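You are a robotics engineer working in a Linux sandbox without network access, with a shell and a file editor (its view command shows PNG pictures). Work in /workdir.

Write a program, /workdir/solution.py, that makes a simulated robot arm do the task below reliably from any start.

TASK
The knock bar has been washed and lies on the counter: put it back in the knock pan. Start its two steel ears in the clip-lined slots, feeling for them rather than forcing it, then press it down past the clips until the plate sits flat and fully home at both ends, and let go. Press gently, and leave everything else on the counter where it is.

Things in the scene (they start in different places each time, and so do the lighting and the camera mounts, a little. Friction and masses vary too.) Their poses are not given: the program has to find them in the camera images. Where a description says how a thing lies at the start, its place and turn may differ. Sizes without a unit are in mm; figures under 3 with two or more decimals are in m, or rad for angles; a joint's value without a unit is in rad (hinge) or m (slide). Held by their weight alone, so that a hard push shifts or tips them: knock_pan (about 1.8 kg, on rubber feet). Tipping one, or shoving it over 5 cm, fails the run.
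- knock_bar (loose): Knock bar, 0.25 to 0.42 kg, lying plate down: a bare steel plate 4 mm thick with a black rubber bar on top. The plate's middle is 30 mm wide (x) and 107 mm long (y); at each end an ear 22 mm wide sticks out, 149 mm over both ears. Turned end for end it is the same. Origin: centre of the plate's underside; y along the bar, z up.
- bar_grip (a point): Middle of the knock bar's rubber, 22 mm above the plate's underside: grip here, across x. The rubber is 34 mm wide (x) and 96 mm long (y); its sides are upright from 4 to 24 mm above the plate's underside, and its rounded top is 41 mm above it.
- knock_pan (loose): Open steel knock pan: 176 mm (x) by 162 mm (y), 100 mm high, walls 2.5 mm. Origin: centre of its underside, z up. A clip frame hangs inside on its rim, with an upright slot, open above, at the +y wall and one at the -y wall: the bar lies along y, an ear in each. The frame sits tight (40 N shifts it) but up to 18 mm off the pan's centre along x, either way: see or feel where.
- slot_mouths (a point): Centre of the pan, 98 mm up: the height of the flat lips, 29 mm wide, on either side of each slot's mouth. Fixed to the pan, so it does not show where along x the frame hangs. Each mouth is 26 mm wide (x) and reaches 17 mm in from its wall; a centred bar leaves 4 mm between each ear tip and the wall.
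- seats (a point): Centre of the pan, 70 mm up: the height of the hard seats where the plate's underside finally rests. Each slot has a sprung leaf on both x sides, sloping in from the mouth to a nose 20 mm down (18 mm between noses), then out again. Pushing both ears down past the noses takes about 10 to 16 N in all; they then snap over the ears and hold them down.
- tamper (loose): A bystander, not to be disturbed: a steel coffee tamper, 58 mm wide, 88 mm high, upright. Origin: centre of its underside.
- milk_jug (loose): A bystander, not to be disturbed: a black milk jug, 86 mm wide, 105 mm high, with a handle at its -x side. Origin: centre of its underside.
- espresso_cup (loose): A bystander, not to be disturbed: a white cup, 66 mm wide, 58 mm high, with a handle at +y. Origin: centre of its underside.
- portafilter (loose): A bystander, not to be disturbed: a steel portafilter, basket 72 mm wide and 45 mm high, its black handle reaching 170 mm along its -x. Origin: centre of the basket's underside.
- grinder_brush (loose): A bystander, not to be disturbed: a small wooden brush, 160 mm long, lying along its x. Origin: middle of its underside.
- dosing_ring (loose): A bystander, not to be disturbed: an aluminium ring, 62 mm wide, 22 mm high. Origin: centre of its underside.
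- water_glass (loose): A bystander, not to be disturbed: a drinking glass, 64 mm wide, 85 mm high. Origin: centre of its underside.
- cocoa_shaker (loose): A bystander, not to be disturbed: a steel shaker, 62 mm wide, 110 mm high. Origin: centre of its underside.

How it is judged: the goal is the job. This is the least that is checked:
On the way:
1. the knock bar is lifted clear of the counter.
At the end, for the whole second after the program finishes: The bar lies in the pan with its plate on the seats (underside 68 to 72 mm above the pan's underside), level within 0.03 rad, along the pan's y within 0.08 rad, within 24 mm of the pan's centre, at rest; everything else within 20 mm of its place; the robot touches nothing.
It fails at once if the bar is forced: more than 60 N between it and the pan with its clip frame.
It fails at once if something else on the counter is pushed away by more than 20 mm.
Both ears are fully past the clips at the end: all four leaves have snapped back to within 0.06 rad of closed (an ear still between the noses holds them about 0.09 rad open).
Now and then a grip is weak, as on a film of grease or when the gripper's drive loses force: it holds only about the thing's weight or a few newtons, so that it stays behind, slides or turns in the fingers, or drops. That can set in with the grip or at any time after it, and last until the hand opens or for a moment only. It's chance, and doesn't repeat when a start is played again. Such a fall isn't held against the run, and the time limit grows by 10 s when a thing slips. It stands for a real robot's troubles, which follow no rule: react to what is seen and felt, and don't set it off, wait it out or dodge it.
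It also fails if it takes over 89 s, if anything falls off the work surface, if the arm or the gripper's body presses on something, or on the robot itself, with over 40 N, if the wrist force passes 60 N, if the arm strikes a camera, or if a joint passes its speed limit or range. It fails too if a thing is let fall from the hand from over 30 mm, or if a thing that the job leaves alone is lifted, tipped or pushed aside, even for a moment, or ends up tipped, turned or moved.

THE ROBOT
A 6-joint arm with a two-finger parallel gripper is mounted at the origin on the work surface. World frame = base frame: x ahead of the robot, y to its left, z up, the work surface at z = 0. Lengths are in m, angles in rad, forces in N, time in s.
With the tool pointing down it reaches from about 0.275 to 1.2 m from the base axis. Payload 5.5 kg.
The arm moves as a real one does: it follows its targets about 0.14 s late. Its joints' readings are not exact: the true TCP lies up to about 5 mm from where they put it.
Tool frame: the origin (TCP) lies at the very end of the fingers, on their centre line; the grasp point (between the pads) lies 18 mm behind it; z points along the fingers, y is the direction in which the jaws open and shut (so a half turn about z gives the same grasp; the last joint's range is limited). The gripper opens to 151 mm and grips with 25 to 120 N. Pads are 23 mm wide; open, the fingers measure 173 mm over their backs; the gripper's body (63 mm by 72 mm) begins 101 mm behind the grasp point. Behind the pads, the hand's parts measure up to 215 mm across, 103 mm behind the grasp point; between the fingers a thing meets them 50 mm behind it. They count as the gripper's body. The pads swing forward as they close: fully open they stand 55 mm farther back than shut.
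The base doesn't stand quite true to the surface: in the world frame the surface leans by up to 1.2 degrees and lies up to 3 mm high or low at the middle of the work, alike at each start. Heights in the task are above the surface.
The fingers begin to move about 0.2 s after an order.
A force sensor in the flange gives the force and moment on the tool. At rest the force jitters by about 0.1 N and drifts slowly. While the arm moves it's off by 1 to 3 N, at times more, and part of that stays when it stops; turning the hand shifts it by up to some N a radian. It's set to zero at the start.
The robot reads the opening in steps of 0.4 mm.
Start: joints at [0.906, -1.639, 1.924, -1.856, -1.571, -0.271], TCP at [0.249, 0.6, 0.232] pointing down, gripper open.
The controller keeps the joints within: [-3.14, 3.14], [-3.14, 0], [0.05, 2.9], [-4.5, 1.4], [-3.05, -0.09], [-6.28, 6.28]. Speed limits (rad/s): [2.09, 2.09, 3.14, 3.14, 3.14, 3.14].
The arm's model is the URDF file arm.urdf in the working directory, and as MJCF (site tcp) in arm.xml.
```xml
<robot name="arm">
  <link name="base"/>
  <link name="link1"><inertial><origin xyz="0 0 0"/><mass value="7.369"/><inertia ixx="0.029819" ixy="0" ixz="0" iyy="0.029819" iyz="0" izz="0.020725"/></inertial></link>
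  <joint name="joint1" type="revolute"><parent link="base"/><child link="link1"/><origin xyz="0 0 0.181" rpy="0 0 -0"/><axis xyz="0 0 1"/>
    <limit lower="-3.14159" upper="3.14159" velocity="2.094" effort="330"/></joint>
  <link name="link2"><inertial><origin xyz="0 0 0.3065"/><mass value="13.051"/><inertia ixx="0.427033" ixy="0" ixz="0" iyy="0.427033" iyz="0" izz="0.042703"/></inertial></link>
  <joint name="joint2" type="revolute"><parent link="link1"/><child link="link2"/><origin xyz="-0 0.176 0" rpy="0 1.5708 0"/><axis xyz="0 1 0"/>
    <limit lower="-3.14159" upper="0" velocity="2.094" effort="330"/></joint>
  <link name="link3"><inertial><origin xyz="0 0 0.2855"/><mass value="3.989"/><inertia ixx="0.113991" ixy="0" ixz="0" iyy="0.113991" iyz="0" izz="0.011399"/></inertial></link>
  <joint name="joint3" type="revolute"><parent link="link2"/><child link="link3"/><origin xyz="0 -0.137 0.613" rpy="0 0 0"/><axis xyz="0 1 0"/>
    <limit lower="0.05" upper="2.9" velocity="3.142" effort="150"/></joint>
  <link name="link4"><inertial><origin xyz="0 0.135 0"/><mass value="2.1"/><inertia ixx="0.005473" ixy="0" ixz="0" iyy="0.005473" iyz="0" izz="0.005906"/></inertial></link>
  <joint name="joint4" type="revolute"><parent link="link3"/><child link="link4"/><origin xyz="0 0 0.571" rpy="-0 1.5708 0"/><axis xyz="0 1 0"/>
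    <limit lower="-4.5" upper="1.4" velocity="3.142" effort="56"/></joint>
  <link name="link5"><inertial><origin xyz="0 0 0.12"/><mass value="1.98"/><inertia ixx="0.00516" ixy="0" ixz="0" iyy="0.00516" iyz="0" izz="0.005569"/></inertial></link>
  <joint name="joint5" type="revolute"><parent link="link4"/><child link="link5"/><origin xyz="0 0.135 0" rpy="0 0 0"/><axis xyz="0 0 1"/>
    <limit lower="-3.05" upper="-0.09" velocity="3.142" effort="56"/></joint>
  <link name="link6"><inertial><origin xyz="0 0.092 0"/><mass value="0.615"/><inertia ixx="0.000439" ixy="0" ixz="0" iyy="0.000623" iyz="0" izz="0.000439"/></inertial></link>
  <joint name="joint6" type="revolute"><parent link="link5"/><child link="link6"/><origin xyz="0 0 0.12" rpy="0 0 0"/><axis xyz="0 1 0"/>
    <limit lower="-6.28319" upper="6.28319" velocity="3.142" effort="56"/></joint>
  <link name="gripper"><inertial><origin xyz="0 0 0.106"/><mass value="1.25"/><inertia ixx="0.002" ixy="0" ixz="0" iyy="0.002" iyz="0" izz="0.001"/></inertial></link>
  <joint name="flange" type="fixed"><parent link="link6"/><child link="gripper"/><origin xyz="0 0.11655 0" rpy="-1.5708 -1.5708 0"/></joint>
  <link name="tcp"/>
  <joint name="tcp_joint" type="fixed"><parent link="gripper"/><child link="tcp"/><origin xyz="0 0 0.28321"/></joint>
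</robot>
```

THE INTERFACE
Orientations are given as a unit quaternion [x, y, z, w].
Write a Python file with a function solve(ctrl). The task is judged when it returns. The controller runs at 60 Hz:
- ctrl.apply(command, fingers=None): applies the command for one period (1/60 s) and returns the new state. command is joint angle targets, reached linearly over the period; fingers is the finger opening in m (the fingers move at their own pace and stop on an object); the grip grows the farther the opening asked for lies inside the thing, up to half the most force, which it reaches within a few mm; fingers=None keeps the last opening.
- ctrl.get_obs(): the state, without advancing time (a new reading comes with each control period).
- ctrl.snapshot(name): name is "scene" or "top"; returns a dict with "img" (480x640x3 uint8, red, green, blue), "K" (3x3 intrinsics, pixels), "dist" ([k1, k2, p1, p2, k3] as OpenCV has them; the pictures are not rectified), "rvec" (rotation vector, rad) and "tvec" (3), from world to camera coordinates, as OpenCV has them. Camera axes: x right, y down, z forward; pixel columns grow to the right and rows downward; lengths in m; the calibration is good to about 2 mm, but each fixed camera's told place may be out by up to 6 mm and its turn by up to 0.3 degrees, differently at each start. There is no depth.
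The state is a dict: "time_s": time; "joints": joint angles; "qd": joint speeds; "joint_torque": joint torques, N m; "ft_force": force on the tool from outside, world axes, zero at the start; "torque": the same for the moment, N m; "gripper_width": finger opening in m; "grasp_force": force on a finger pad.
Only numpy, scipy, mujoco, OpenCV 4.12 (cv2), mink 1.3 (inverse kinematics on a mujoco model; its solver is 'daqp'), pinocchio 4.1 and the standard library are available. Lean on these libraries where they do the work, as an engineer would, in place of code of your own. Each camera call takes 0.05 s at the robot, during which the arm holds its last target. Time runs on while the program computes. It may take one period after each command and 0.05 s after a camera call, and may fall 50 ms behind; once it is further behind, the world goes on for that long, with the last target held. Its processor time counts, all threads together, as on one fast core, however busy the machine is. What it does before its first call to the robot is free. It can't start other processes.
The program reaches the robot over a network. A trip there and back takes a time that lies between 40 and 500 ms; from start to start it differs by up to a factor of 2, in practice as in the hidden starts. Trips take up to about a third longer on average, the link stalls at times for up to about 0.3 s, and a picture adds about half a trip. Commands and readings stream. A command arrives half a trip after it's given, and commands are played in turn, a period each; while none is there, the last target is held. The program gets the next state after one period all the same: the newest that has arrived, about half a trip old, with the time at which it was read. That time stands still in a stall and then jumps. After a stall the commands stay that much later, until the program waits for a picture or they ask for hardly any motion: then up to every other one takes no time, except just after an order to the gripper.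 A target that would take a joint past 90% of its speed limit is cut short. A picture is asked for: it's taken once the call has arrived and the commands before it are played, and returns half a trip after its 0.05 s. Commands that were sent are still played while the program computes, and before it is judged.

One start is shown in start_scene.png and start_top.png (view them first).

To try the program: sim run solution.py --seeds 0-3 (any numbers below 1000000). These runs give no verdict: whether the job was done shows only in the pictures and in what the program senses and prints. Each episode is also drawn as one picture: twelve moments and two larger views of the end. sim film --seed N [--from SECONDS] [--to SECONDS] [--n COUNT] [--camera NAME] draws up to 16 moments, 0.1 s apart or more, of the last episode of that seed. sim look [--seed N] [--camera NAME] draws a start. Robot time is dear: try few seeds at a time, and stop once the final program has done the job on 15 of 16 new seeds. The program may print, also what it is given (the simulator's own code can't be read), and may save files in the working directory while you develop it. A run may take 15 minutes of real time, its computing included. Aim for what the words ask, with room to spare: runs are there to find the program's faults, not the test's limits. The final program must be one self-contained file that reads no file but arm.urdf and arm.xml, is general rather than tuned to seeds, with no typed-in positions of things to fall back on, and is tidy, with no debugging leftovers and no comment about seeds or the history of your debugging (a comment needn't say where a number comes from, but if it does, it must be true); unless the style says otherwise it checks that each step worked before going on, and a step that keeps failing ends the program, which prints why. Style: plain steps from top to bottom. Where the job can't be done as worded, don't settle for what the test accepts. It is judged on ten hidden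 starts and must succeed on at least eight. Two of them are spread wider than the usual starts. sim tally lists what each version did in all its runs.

View /workdir/start_scene.png

View /workdir/start_top.png

```bash
cd /workdir; ls -la; cat arm.xml; sim --help; nproc
```

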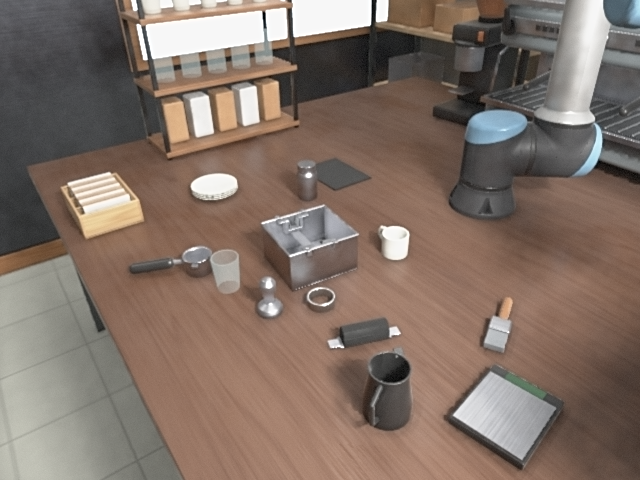

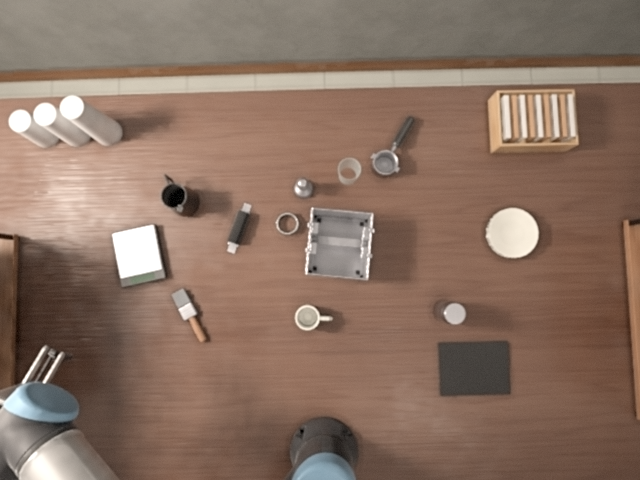

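```text
total 784
drwxr-xr-x  3 agent agent   4096 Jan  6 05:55 .
drwxr-xr-x 23 root  root    4096 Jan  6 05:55 ..
-rw-r--r--  1 agent agent   2863 Jan  1  1970 arm.urdf
-rw-r--r--  1 agent agent   1917 Jan  1  1970 arm.xml
drwxr-xr-x  2 agent agent   4096 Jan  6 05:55 pics
-rw-r--r--  1 agent agent 410773 Jan  1  1970 start_scene.png
-rw-r--r--  1 agent agent 368338 Jan  1  1970 start_top.png
<mujoco model="arm">
  <compiler angle="radian" eulerseq="XYZ"/>
  <worldbody>
    <body name="link1" pos="0 0 0.181" euler="0 0 -0">
      <joint name="joint1" axis="0 0 1" range="-3.14159 3.14159" armature="7.42"/>
      <inertial pos="0 0 0" mass="7.369" fullinertia="0.029819 0.029819 0.020725 0 0 0"/>
      <body name="link2" pos="-0 0.176 0" euler="0 1.5708 0">
        <joint name="joint2" axis="0 1 0" range="-3.14159 0" armature="7.43"/>
        <inertial pos="0 0 0.3065" mass="13.051" fullinertia="0.427033 0.427033 0.042703 0 0 0"/>
        <body name="link3" pos="0 -0.137 0.613" euler="0 0 0">
          <joint name="joint3" axis="0 1 0" range="0.05 2.9" armature="2.79"/>
          <inertial pos="0 0 0.2855" mass="3.989" fullinertia="0.113991 0.113991 0.011399 0 0 0"/>
          <body name="link4" pos="0 0 0.571" euler="-0 1.5708 0">
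            <joint name="joint4" axis="0 1 0" range="-4.5 1.4" armature="0.85"/>
            <inertial pos="0 0.135 0" mass="2.1" fullinertia="0.005473 0.005473 0.005906 0 0 0"/>
            <body name="link5" pos="0 0.135 0" euler="0 0 0">
              <joint name="joint5" axis="0 0 1" range="-3.05 -0.09" armature="0.842"/>
              <inertial pos="0 0 0.12" mass="1.98" fullinertia="0.00516 0.00516 0.005569 0 0 0"/>
              <body name="link6" pos="0 0 0.12" euler="0 0 0">
                <joint name="joint6" axis="0 1 0" range="-6.28319 6.28319" armature="0.833"/>
                <inertial pos="0 0.092 0" mass="0.615" fullinertia="0.000439 0.000623 0.000439 0 0 0"/>
                <body name="gripper" pos="0 0.11655 0" euler="-1.5708 -1.5708 0">
                  <inertial pos="0 0 0.106" mass="1.25" diaginertia="0.002 0.002 0.001"/>
                  <site name="tcp" pos="0 0 0.28321"/>
                </body>
              </body>
            </body>
          </body>
        </body>
      </body>
    </body>
  </worldbody>
</mujoco>usage: sim [-h] {run,look,film,tally} ...

positional arguments:
  {run,look,film,tally}

options:
  -h, --help            show this help message and exit
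4
```

```bash
cd /workdir; for c in run look film tally; do sim $c --help; done; ls pics; python3 -c "import cv2,scipy,mujoco;print(cv2.__version__,scipy.__version__,mujoco.__version__)"; python3 -c "import matplotlib"
```

```text
usage: sim run [-h] [--seeds SEEDS] [--film] program

positional arguments:
  program

options:
  -h, --help     show this help message and exit
  --seeds SEEDS
  --film
usage: sim look [-h] [--seed SEED] [--camera CAMERA]

options:
  -h, --help       show this help message and exit
  --seed SEED
  --camera CAMERA
usage: sim film [-h] [--seed SEED] [--from START] [--to STOP] [--n N]
                [--camera CAMERA]

options:
  -h, --help       show this help message and exit
  --seed SEED
  --from START
  --to STOP
  --n N
  --camera CAMERA
usage: sim tally [-h] [program]

positional arguments:
  program

options:
  -h, --help  show this help message and exit
4.12.0 1.16.1 3.10.0
Traceback (most recent call last):
  File "<string>", line 1, in <module>
    import matplotlib
ModuleNotFoundError: No module named 'matplotlib'
```

```bash
cd /workdir; for s in 1 2 3; do sim look --seed $s; done; sim look --seed 1 --camera top;  ls -la pics; python3 -c "
import cv2
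a=cv2.imread('start_top.png')[170:300,210:400];b=cv2.imread('start_scene.png')[190:370,240:430]
cv2.imwrite('/tmp/z.png',np.vstack([cv2.resize(x,None,fx=5,fy=5,interpolation=cv2.INTER_CUBIC) for x in (a,b)])) if (np:=__import__('numpy')) else 0"
```

View /tmp/z.png

```text
picture: /workdir/pics/look_1.png
picture: /workdir/pics/look_2.png
picture: /workdir/pics/look_3.png
picture: /workdir/pics/look_4.png
total 1568
drwxr-xr-x 2 agent agent   4096 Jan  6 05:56 .
drwxr-xr-x 3 agent agent   4096 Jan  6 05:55 ..
-rw-r--r-- 1 agent agent 409592 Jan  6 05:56 look_1.png
-rw-r--r-- 1 agent agent 407615 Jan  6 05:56 look_2.png
-rw-r--r-- 1 agent agent 409581 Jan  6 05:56 look_3.png
-rw-r--r-- 1 agent agent 364858 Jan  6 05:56 look_4.png
```

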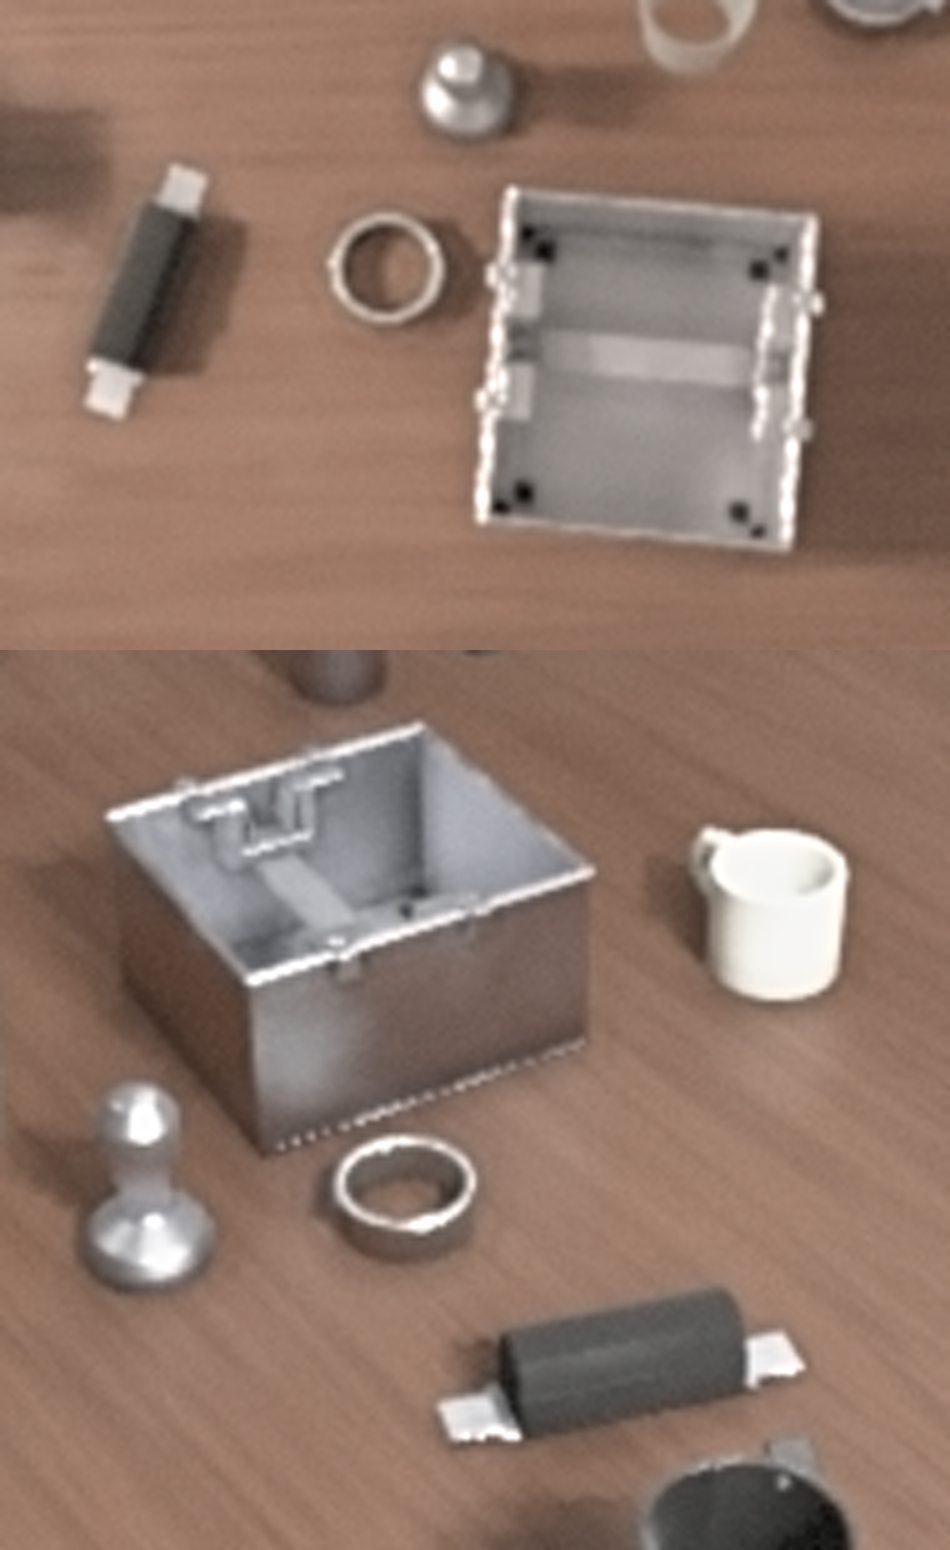

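```bash
cd /workdir; mkdir -p dev data; cat > dev/capture.py <<'E'
import pickle, numpy as np, os, time
def solve(ctrl):
    o=ctrl.get_obs()
    d={'obs':o}
    for n in ('top','scene'):
        d[n]=ctrl.snapshot(n); print(n, ctrl.get_obs()['time_s'])
    d['top2']=ctrl.snapshot('top')
    k=len([f for f in os.listdir('data') if f.startswith('cap')])
    pickle.dump(d,open('data/cap_%d.pkl'%time.time_ns(),'wb'))
    np.set_printoptions(precision=4,suppress=True)
    for n in ('top','scene'): print({k:v for k,v in d[n].items() if k!='img'})
    print(o)
E
time sim run dev/capture.py --seeds 0-7; ls data pics
```

```text
seed 0: ran (2.73 s)
  peaks (forces smoothed over 0.04 s; joint_speed as a share of its limit): {'wrist_N': 0.04, 'joint_speed': 0.0}
  printed:
    top 0.325
    scene 0.8
    {'K': array([[441.7583,   0.    , 317.4253],
           [  0.    , 441.7583, 245.6115],
           [  0.    ,   0.    ,   1.    ]]), 'dist': array([-0.0202,  0.    ,  0.    ,  0.    ,  0.    ]), 'rvec': array([ 2.1648, -2.1802,  0.1155]), 'tvec': array([-0.0119,  0.5869,  1.2102])}
    {'K': array([[499.7847,   0.    , 324.2212],
           [  0.    , 499.7847, 237.2143],
           [  0.    ,   0.    ,   1.    ]]), 'dist': array([0.0023, 0.    , 0.    , 0.    , 0.    ]), 'rvec': array([ 0.7302,  2.478 , -1.2748]), 'tvec': array([ 0.4749, -0.1177,  1.4665])}
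    {'time_s': 0.0, 'joints': array([ 0.906 , -1.6387,  1.9242, -1.8563, -1.5708, -0.271 ]), 'qd': array([ 0.0007, -0.0006, -0.0017, -0.0006, -0.0015, -0.0001]), 'joint_torque': array([  0.3201, -40.8789, -47.091 ,  -4.5152,   0.017 ,   0.0017]), 'ft_force': array([0., 0., 0.]), 'torque': array([-0.0001, -0.0008,  0.0005]), 'grasp_force': 0.0, 'gripper_width': 0.150822}
seed 1: ran (2.74 s)
  peaks (forces smoothed over 0.04 s; joint_speed as a share of its limit): {'wrist_N': 0.04, 'joint_speed': 0.0}
  printed:
    top 0.3583
    scene 0.7667
    {'K': array([[441.7583,   0.    , 317.4253],
           [  0.    , 441.7583, 245.6115],
           [  0.    ,   0.    ,   1.    ]]), 'dist': array([-0.0202,  0.    ,  0.    ,  0.    ,  0.    ]), 'rvec': array([ 2.1438, -2.1873,  0.1205]), 'tvec': array([0.0105, 0.5826, 1.2275])}
    {'K': array([[499.7847,   0.    , 324.2212],
           [  0.    , 499.7847, 237.2143],
           [  0.    ,   0.    ,   1.    ]]), 'dist': array([0.0023, 0.    , 0.    , 0.    , 0.    ]), 'rvec': array([ 0.7513,  2.4578, -1.2811]), 'tvec': array([ 0.467, -0.131,  1.439])}
    {'time_s': 0.0, 'joints': array([ 0.906 , -1.6387,  1.9242, -1.8563, -1.5708, -0.271 ]), 'qd': array([-0.0004,  0.0002, -0.0014,  0.    ,  0.0015,  0.0013]), 'joint_torque': array([  0.321 , -40.8846, -47.0889,  -4.5146,   0.0218,   0.004 ]), 'ft_force': array([0., 0., 0.]), 'torque': array([0.0093, 0.0062, 0.0035]), 'grasp_force': 0.0, 'gripper_width': 0.150822}
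seed 2: ran (2.98 s)
  peaks (forces smoothed over 0.04 s; joint_speed as a share of its limit): {'wrist_N': 0.04, 'joint_speed': 0.0}
  printed:
    top 0.3583
    scene 0.95
    {'K': array([[441.7583,   0.    , 317.4253],
           [  0.    , 441.7583, 245.6115],
           [  0.    ,   0.    ,   1.    ]]), 'dist': array([-0.0202,  0.    ,  0.    ,  0.    ,  0.    ]), 'rvec': array([ 2.1977, -2.163 ,  0.1455]), 'tvec': array([-0.0246,  0.5891,  1.2341])}
    {'K': array([[499.7847,   0.    , 324.2212],
           [  0.    , 499.7847, 237.2143],
           [  0.    ,   0.    ,   1.    ]]), 'dist': array([0.0023, 0.    , 0.    , 0.    , 0.    ]), 'rvec': array([ 0.7654,  2.4704, -1.3067]), 'tvec': array([ 0.4946, -0.1333,  1.4692])}
    {'time_s': 0.0, 'joints': array([ 0.906 , -1.6387,  1.9242, -1.8563, -1.5708, -0.271 ]), 'qd': array([-0.0006, -0.0008,  0.0009,  0.0007,  0.0008, -0.0013]), 'joint_torque': array([  0.3201, -40.8884, -47.0912,  -4.5153,   0.0174,  -0.0032]), 'ft_force': array([0., 0., 0.]), 'torque': array([-0.0001,  0.0014,  0.001 ]), 'grasp_force': 0.0, 'gripper_width': 0.150822}
seed 3: ran (2.35 s)
  peaks (forces smoothed over 0.04 s; joint_speed as a share of its limit): {'wrist_N': 0.03, 'joint_speed': 0.0}
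  printed:
    top 0.25
    scene 0.5583
    {'K': array([[441.7583,   0.    , 317.4253],
           [  0.    , 441.7583, 245.6115],
           [  0.    ,   0.    ,   1.    ]]), 'dist': array([-0.0202,  0.    ,  0.    ,  0.    ,  0.    ]), 'rvec': array([ 2.2053, -2.1546,  0.0773]), 'tvec': array([-0.0031,  0.566 ,  1.2508])}
    {'K': array([[499.7847,   0.    , 324.2212],
           [  0.    , 499.7847, 237.2143],
           [  0.    ,   0.    ,   1.    ]]), 'dist': array([0.0023, 0.    , 0.    , 0.    , 0.    ]), 'rvec': array([ 0.7523,  2.4706, -1.2911]), 'tvec': array([ 0.4943, -0.1264,  1.4616])}
    {'time_s': 0.0, 'joints': array([ 0.906 , -1.6387,  1.9242, -1.8563, -1.5708, -0.271 ]), 'qd': array([-0.0008,  0.0007,  0.0001,  0.001 , -0.0005, -0.0009]), 'joint_torque': array([  0.3164, -40.8948, -47.0922,  -4.5104,   0.0194,  -0.0006]), 'ft_force': array([0., 0., 0.]), 'torque': array([-0.0074,  0.0012,  0.0056]), 'grasp_force': 0.0, 'gripper_width': 0.150822}
seed 4: ran (2.58 s)
  peaks (forces smoothed over 0.04 s; joint_speed as a share of its limit): {'wrist_N': 0.04, 'joint_speed': 0.0}
  printed:
    top 0.325
    scene 0.7917
    {'K': array([[441.7583,   0.    , 317.4253],
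           [  0.    , 441.7583, 245.6115],
           [  0.    ,   0.    ,   1.    ]]), 'dist': array([-0.0202,  0.    ,  0.    ,  0.    ,  0.    ]), 'rvec': array([ 2.1705, -2.1457,  0.1097]), 'tvec': array([-0.0028,  0.5878,  1.2291])}
    {'K': array([[499.7847,   0.    , 324.2212],
           [  0.    , 499.7847, 237.2143],
           [  0.    ,   0.    ,   1.    ]]), 'dist': array([0.0023, 0.    , 0.    , 0.    , 0.    ]), 'rvec': array([ 0.7702,  2.4451, -1.3   ]), 'tvec': array([ 0.4528, -0.1212,  1.487 ])}
    {'time_s': 0.0, 'joints': array([ 0.906 , -1.6387,  1.9242, -1.8563, -1.5708, -0.271 ]), 'qd': array([-0.0003,  0.0003, -0.0005, -0.0006, -0.0009,  0.0003]), 'joint_torque': array([  0.3193, -40.8918, -47.0922,  -4.5136,   0.0135,  -0.0024]), 'ft_force': array([0., 0., 0.]), 'torque': array([ 0.0013, -0.0024,  0.0114]), 'grasp_force': 0.0, 'gripper_width': 0.150822}
seed 5: ran (2.88 s)
  peaks (forces smoothed over 0.04 s; joint_speed as a share of its limit): {'wrist_N': 0.04, 'joint_speed': 0.0}
  printed:
    top 0.475
    scene 0.9833
    {'K': array([[441.7583,   0.    , 317.4253],
           [  0.    , 441.7583, 245.6115],
           [  0.    ,   0.    ,   1.    ]]), 'dist': array([-0.0202,  0.    ,  0.    ,  0.    ,  0.    ]), 'rvec': array([ 2.1652, -2.1987,  0.1275]), 'tvec': array([-0.0042,  0.5749,  1.2256])}
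    {'K': array([[499.7847,   0.    , 324.2212],
           [  0.    , 499.7847, 237.2143],
           [  0.    ,   0.    ,   1.    ]]), 'dist': array([0.0023, 0.    , 0.    , 0.    , 0.    ]), 'rvec': array([ 0.6886,  2.4764, -1.2931]), 'tvec': array([ 0.5083, -0.0904,  1.4481])}
    {'time_s': 0.0, 'joints': array([ 0.906 , -1.6387,  1.9242, -1.8563, -1.5708, -0.271 ]), 'qd': array([ 0.0003,  0.0016, -0.0009, -0.0013,  0.0003, -0.0001]), 'joint_torque': array([  0.3197, -40.8997, -47.0965,  -4.5116,   0.0123,   0.002 ]), 'ft_force': array([0., 0., 0.]), 'torque': array([-0.011 , -0.0039, -0.0009]), 'grasp_force': 0.0, 'gripper_width': 0.150822}
seed 6: ran (2.72 s)
  peaks (forces smoothed over 0.04 s; joint_speed as a share of its limit): {'wrist_N': 0.04, 'joint_speed': 0.0}
  printed:
    top 0.2833
    scene 0.7333
    {'K': array([[441.7583,   0.    , 317.4253],
           [  0.    , 441.7583, 245.6115],
           [  0.    ,   0.    ,   1.    ]]), 'dist': array([-0.0202,  0.    ,  0.    ,  0.    ,  0.    ]), 'rvec': array([ 2.1949, -2.1666,  0.0989]), 'tvec': array([-0.0263,  0.5883,  1.2321])}
    {'K': array([[499.7847,   0.    , 324.2212],
           [  0.    , 499.7847, 237.2143],
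           [  0.    ,   0.    ,   1.    ]]), 'dist': array([0.0023, 0.    , 0.    , 0.    , 0.    ]), 'rvec': array([ 0.7449,  2.4755, -1.2784]), 'tvec': array([ 0.476 , -0.1254,  1.4598])}
    {'time_s': 0.0, 'joints': array([ 0.906 , -1.6387,  1.9242, -1.8563, -1.5708, -0.271 ]), 'qd': array([-0.0009,  0.0013,  0.    , -0.0007, -0.0007,  0.0004]), 'joint_torque': array([  0.318 , -40.8922, -47.0915,  -4.5095,   0.0215,   0.0019]), 'ft_force': array([0., 0., 0.]), 'torque': array([ 0.0014, -0.0074,  0.0051]), 'grasp_force': 0.0, 'gripper_width': 0.150822}
seed 7: ran (2.42 s)
  peaks (forces smoothed over 0.04 s; joint_speed as a share of its limit): {'wrist_N': 0.04, 'joint_speed': 0.0}
  printed:
    top 0.2667
    scene 0.65
    {'K': array([[441.7583,   0.    , 317.4253],
           [  0.    , 441.7583, 245.6115],
           [  0.    ,   0.    ,   1.    ]]), 'dist': array([-0.0202,  0.    ,  0.    ,  0.    ,  0.    ]), 'rvec': array([ 2.1896, -2.1263,  0.1099]), 'tvec': array([-0.0087,  0.5814,  1.2103])}
    {'K': array([[499.7847,   0.    , 324.2212],
           [  0.    , 499.7847, 237.2143],
           [  0.    ,   0.    ,   1.    ]]), 'dist': array([0.0023, 0.    , 0.    , 0.    , 0.    ]), 'rvec': array([ 0.7562,  2.4656, -1.3178]), 'tvec': array([ 0.4912, -0.1197,  1.4274])}
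    {'time_s': 0.0, 'joints': array([ 0.906 , -1.6387,  1.9242, -1.8563, -1.5708, -0.271 ]), 'qd': array([-0.0007, -0.    , -0.    ,  0.0002,  0.0011, -0.001 ]), 'joint_torque': array([  0.3192, -40.8873, -47.095 ,  -4.5054,   0.014 ,  -0.0061]), 'ft_force': array([0., 0., 0.]), 'torque': array([ 0.0087, -0.003 , -0.008 ]), 'grasp_force': 0.0, 'gripper_width': 0.150822}
8 run
data:
cap_1799215010775247239.pkl
cap_1799215010940026529.pkl
cap_1799215011164011456.pkl
cap_1799215012528528084.pkl
cap_1799215022483092071.pkl
cap_1799215022750054905.pkl
cap_1799215023238378966.pkl
cap_1799215023619643433.pkl

pics:
look_1.png
look_2.png
look_3.png
look_4.png

real	0m25.698s
user	0m0.072s
sys	0m0.030s
```

```bash
cd /workdir; cat > dev/m.py <<'E'
import pickle,glob,cv2,numpy as np
D=[pickle.load(open(f,'rb')) for f in sorted(glob.glob('data/cap*'))]
for n in ('top','scene'):
    im=[d[n]['img'][...,::-1] for d in D]
    cv2.imwrite(f'/tmp/{n}.png',np.vstack([np.hstack(im[i:i+2]) for i in range(0,8,2)]))
for n in ('top','scene'):
  for d in D:
    R=cv2.Rodrigues(d[n]['rvec'])[0];print(n,-R.T@d[n]['tvec'])
E
python3 dev/m.py
```

View /tmp/top.png

View /tmp/scene.png

```text
top [0.44484962 0.00210763 1.28389348]
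top [0.45624642 0.01908153 1.28921354]
top [0.46927013 0.0022867  1.2902625 ]
top [ 0.46248434 -0.00853832  1.26297894]
top [ 0.44588474 -0.01098333  1.28733457]
top [ 0.48200871 -0.01206942  1.27764139]
top [0.45485765 0.0139195  1.27497504]
top [ 0.44174388 -0.00737533  1.26792345]
scene [1.08764761 0.77986297 0.71753951]
scene [1.10401444 0.80751811 0.74168757]
scene [1.1032303  0.79208192 0.74301167]
scene [1.08461915 0.80141079 0.7558211 ]
scene [1.10080416 0.81716337 0.74254942]
scene [1.08632729 0.79558619 0.74839288]
scene [1.09103719 0.78915668 0.74177665]
scene [1.07910743 0.78409311 0.71681117]
```

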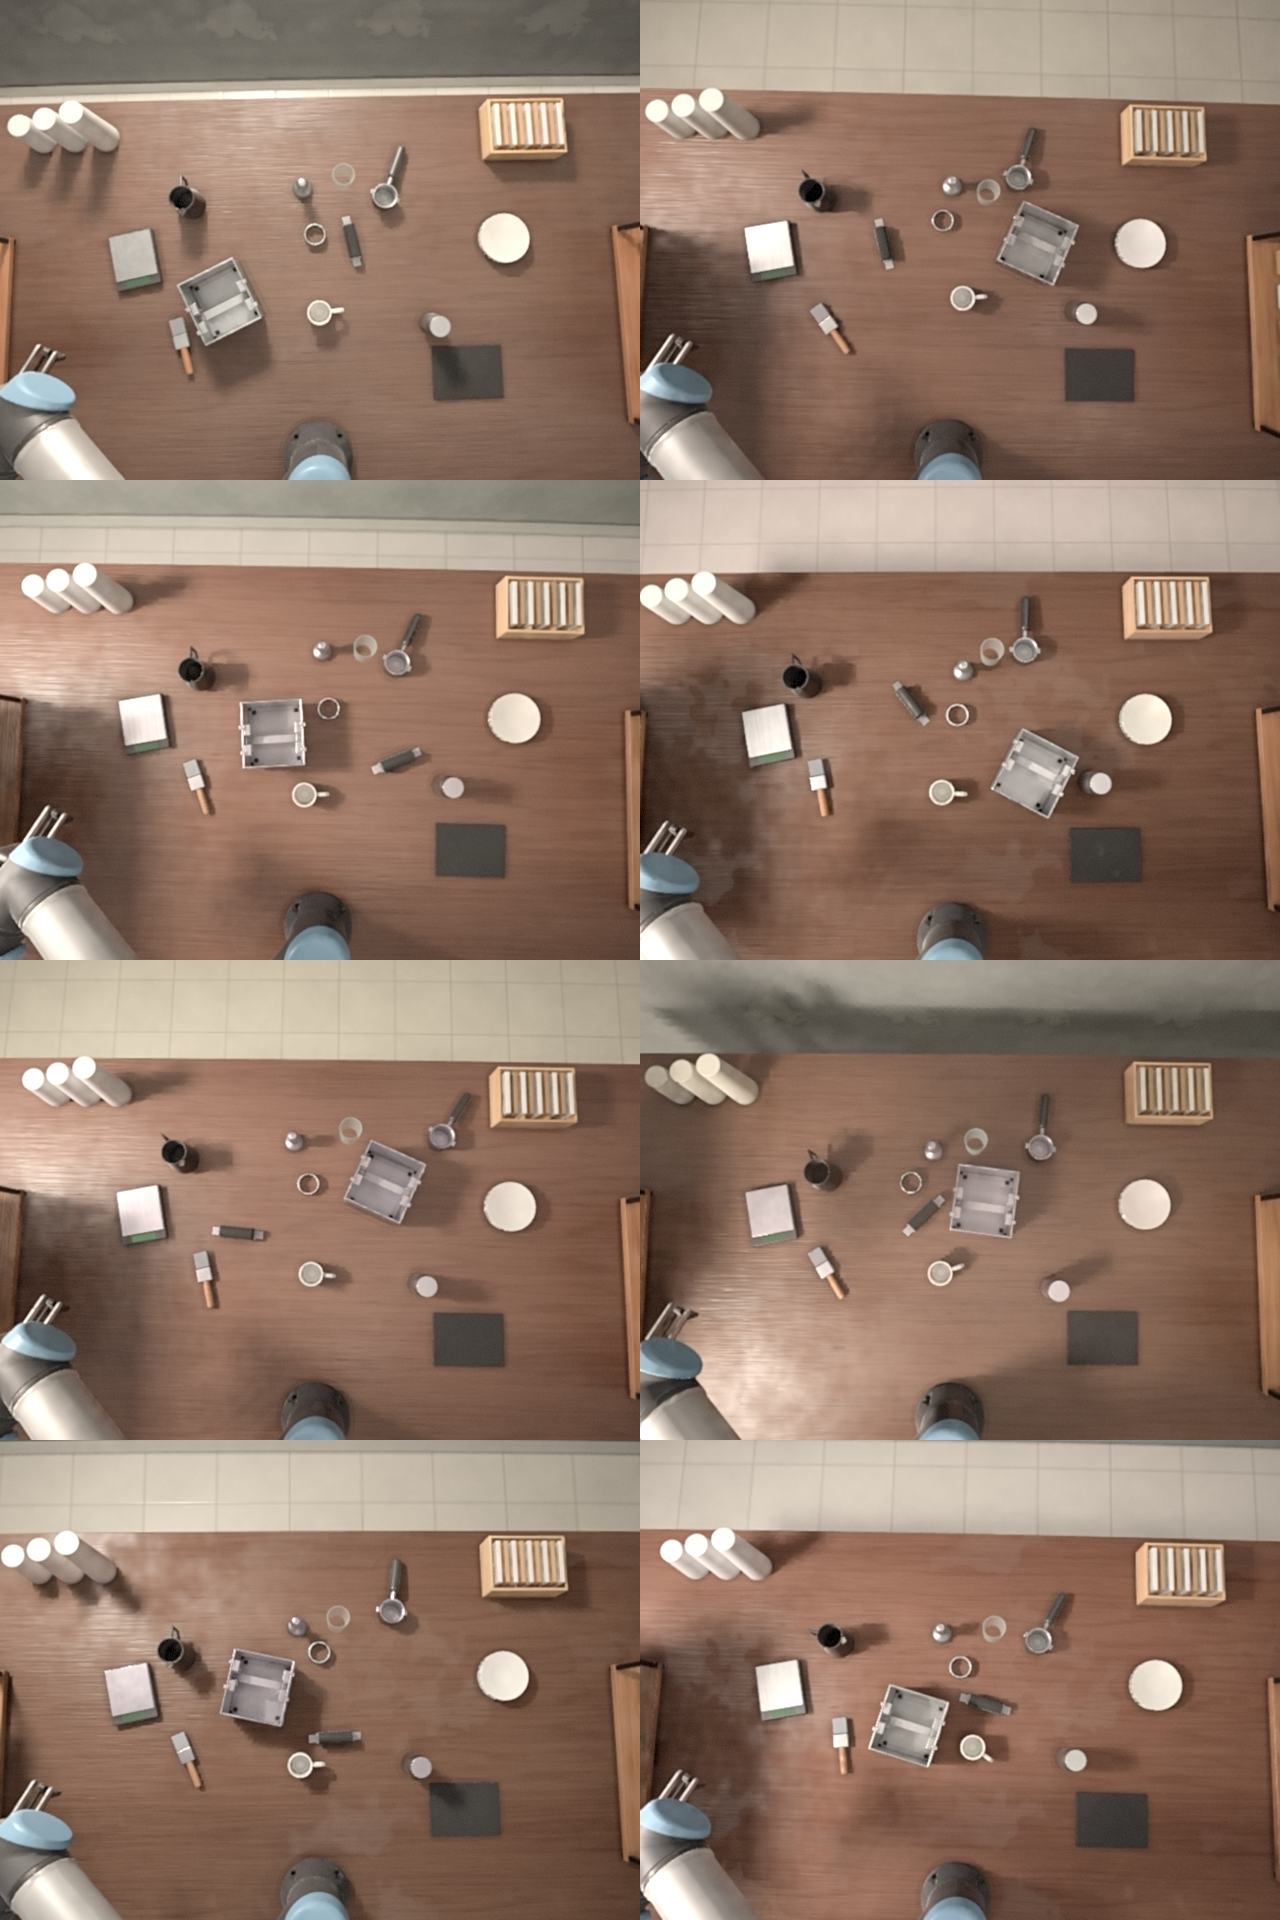

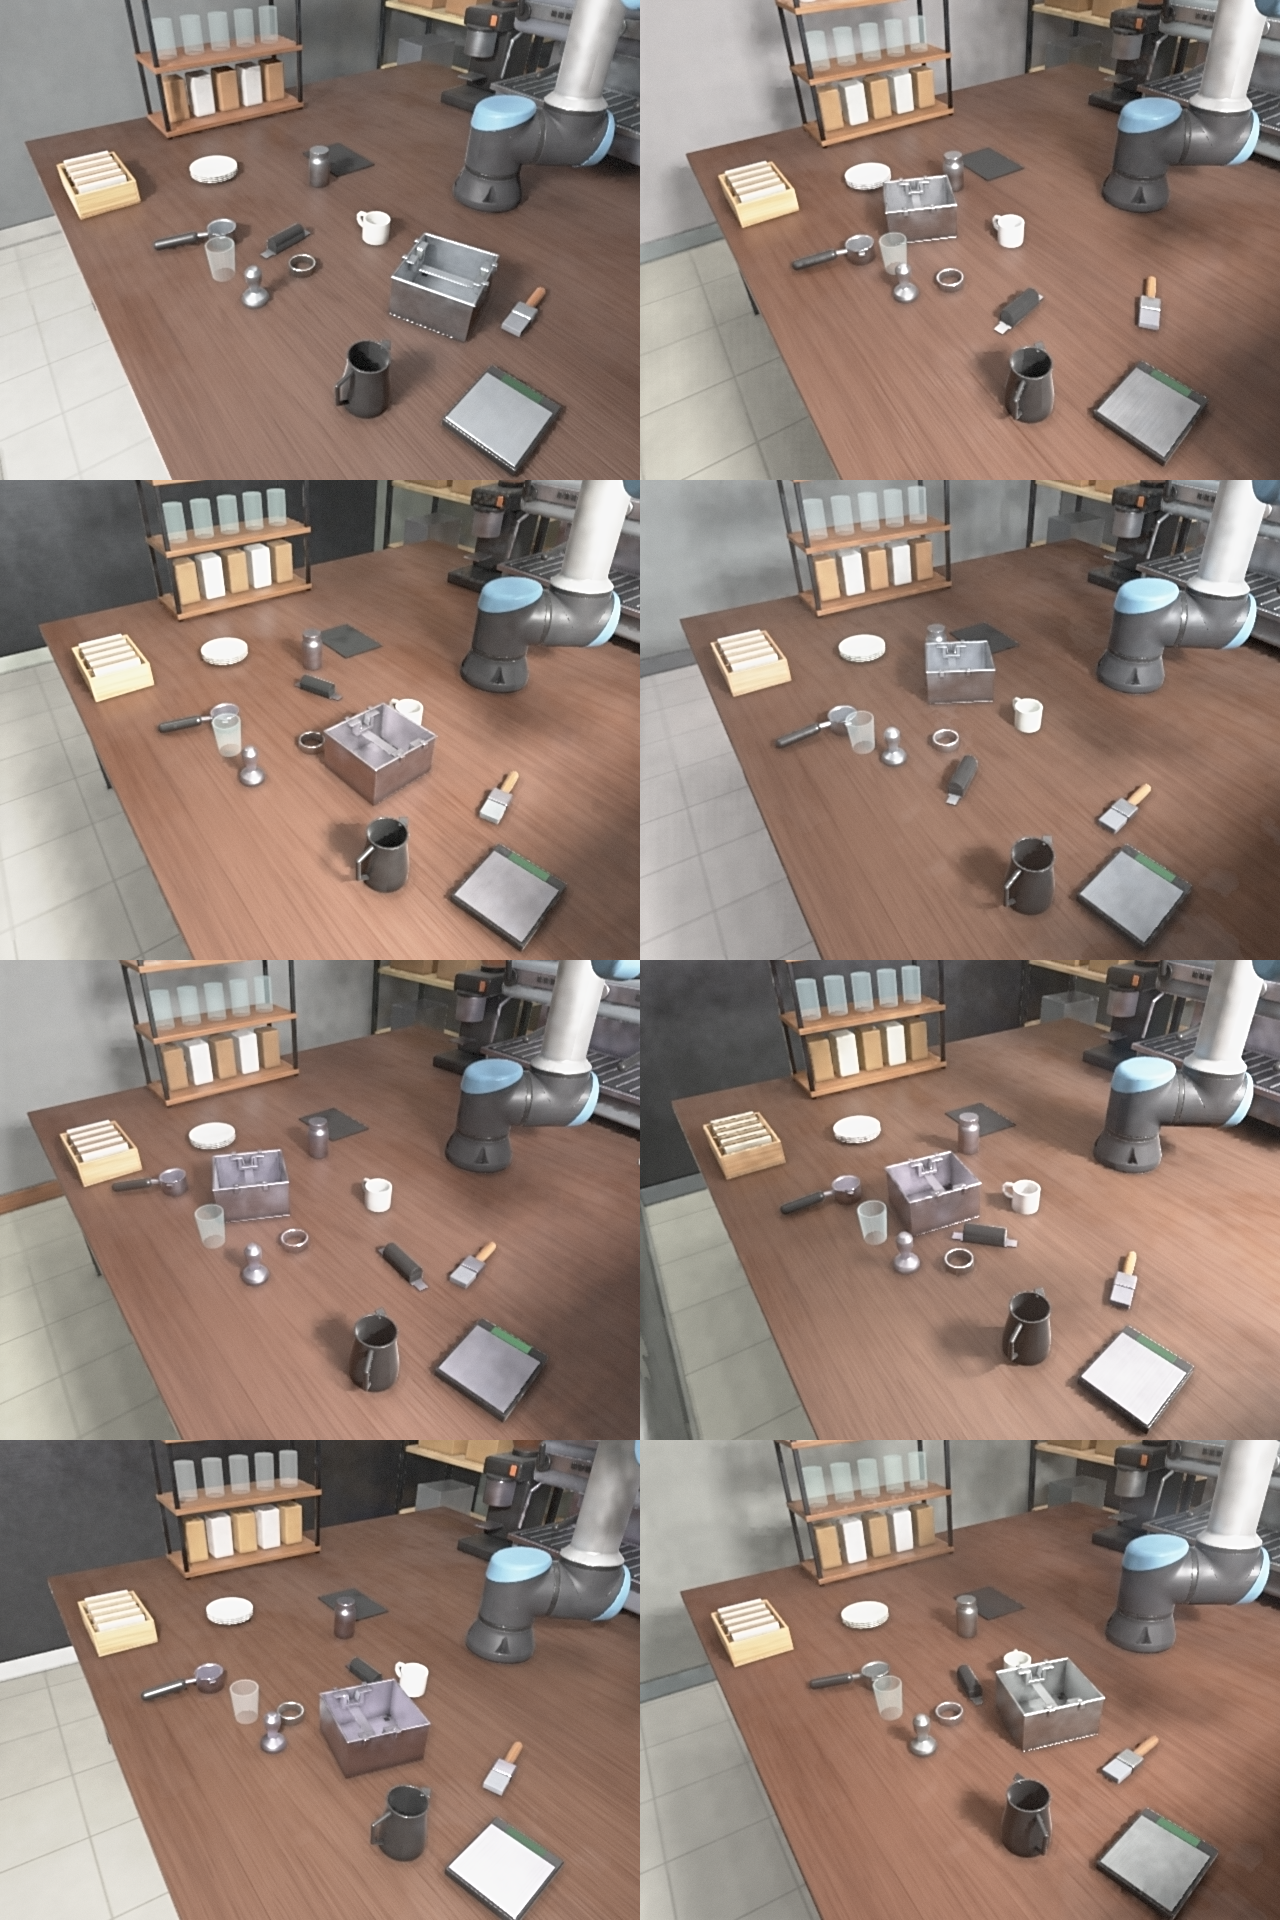

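```bash
cd /workdir; cat > dev/v0.py <<'E'
import pickle,glob,cv2,numpy as np,time
from scipy.optimize import minimize
from scipy.ndimage import map_coordinates
D=[pickle.load(open(f,'rb')) for f in sorted(glob.glob('data/cap*'))]
def proj(s,P):
    R=cv2.Rodrigues(s['rvec'])[0];c=P@R.T+s['tvec'];x=c[...,:2]/c[...,2:];r2=(x*x).sum(-1,keepdims=True)
    x=x*(1+s['dist'][0]*r2);return x*s['K'][0,0]+s['K'][:2,2]
def rect(s,img,c,yaw,z,hx,hy,res):
    u,v=np.meshgrid(np.arange(-hx,hx+1e-9,res),np.arange(-hy,hy+1e-9,res))
    P=np.stack([c[0]+u*np.cos(yaw)-v*np.sin(yaw),c[1]+u*np.sin(yaw)+v*np.cos(yaw),z+0*u],-1)
    return cv2.remap(img,proj(s,P).astype(np.float32),None,cv2.INTER_CUBIC)
def rimpts(hx,hy,n=30):
    t=np.linspace(-.92,.92,n);o=np.ones(n)
    return np.concatenate([np.c_[t*hx,o*hy],np.c_[t*hx,-o*hy],np.c_[o*hx,t*hy],np.c_[-o*hx,t*hy]])
if __name__=='__main__':
  out=[];res=[]
  for d in D:
    s=d['top'];g=s['img'].astype(np.float32);g=g.min(2)
    ridge=g-cv2.GaussianBlur(g,(0,0),1.5)
    r=rect(s,np.clip(ridge,-5,20),(.55,0),0,.1,.35,.6,.002)
    best=(-1,)
    t=time.time()
    for yaw in np.radians(np.arange(-90,90,2.)):
        k=np.zeros((131,131),np.float32);p=rimpts(.0868,.0798,80)@np.array([[np.cos(yaw),np.sin(yaw)],[-np.sin(yaw),np.cos(yaw)]])
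        ij=np.round(p/.002+65).astype(int);k[ij[:,1],ij[:,0]]=1;k/=k.sum()
        m=cv2.filter2D(r,-1,k);_,mx,_,l=cv2.minMaxLoc(m)
        if mx>best[0]:best=(mx,.2+l[0]*.002,-.6+l[1]*.002,yaw)
    def f(p,sz=None):
        yaw=p[2]/100;q=rimpts(p[3]/1000,p[4]/1000)@np.array([[np.cos(yaw),np.sin(yaw)],[-np.sin(yaw),np.cos(yaw)]])+p[:2]/1000
        uv=proj(s,np.c_[q,np.full(len(q),.1)]);return -map_coordinates(rs,uv.T[::-1],order=3,prefilter=False).mean()
    rs=ridge
    p=minimize(f,[best[1]*1e3,best[2]*1e3,best[3]*100,86.8,79.8],method='BFGS').x
    print(np.round(best,3),p.round(1),time.time()-t);res.append(p)
    out.append([rect(d[n],d[n]['img'],p[:2]/1e3,p[2]/100,.1,.11,.11,.0005)[...,::-1] for n in('top','scene')])
  for i,n in enumerate(('top','scene')):
    im=[o[i] for o in out];cv2.imwrite(f'/tmp/{n}.png',np.vstack([np.hstack(im[i:i+4]) for i in (0,4)]))
E
python3 dev/v0.py
```

View /tmp/top.png

View /tmp/scene.png

```text
[16.875  0.434  0.264  0.454] [434.  264.   45.4  86.8  79.8] 2.581272840499878
[14.907  0.596 -0.232 -0.419] [ 596.  -232.   -41.9   86.8   79.8] 3.0102992057800293
[16.943  0.538  0.132  0.07 ] [538.  132.    7.   86.8  79.8] 3.099898338317871
[16.408  0.454 -0.218 -0.489] [ 454.  -218.   -48.9   86.8   79.8] 2.7955210208892822
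[16.483  0.65  -0.18  -0.419] [ 650.  -180.   -41.9   86.8   79.8] 3.0305516719818115
[13.775  0.598 -0.09  -0.105] [598.  -90.  -10.5  86.8  79.8] 3.8004937171936035
[17.286  0.568  0.15  -0.209] [568.  150.  -20.9  86.8  79.8] 2.9148683547973633
[18.745  0.466  0.134 -0.279] [466.  134.  -27.9  86.8  79.8] 3.2501261234283447
```

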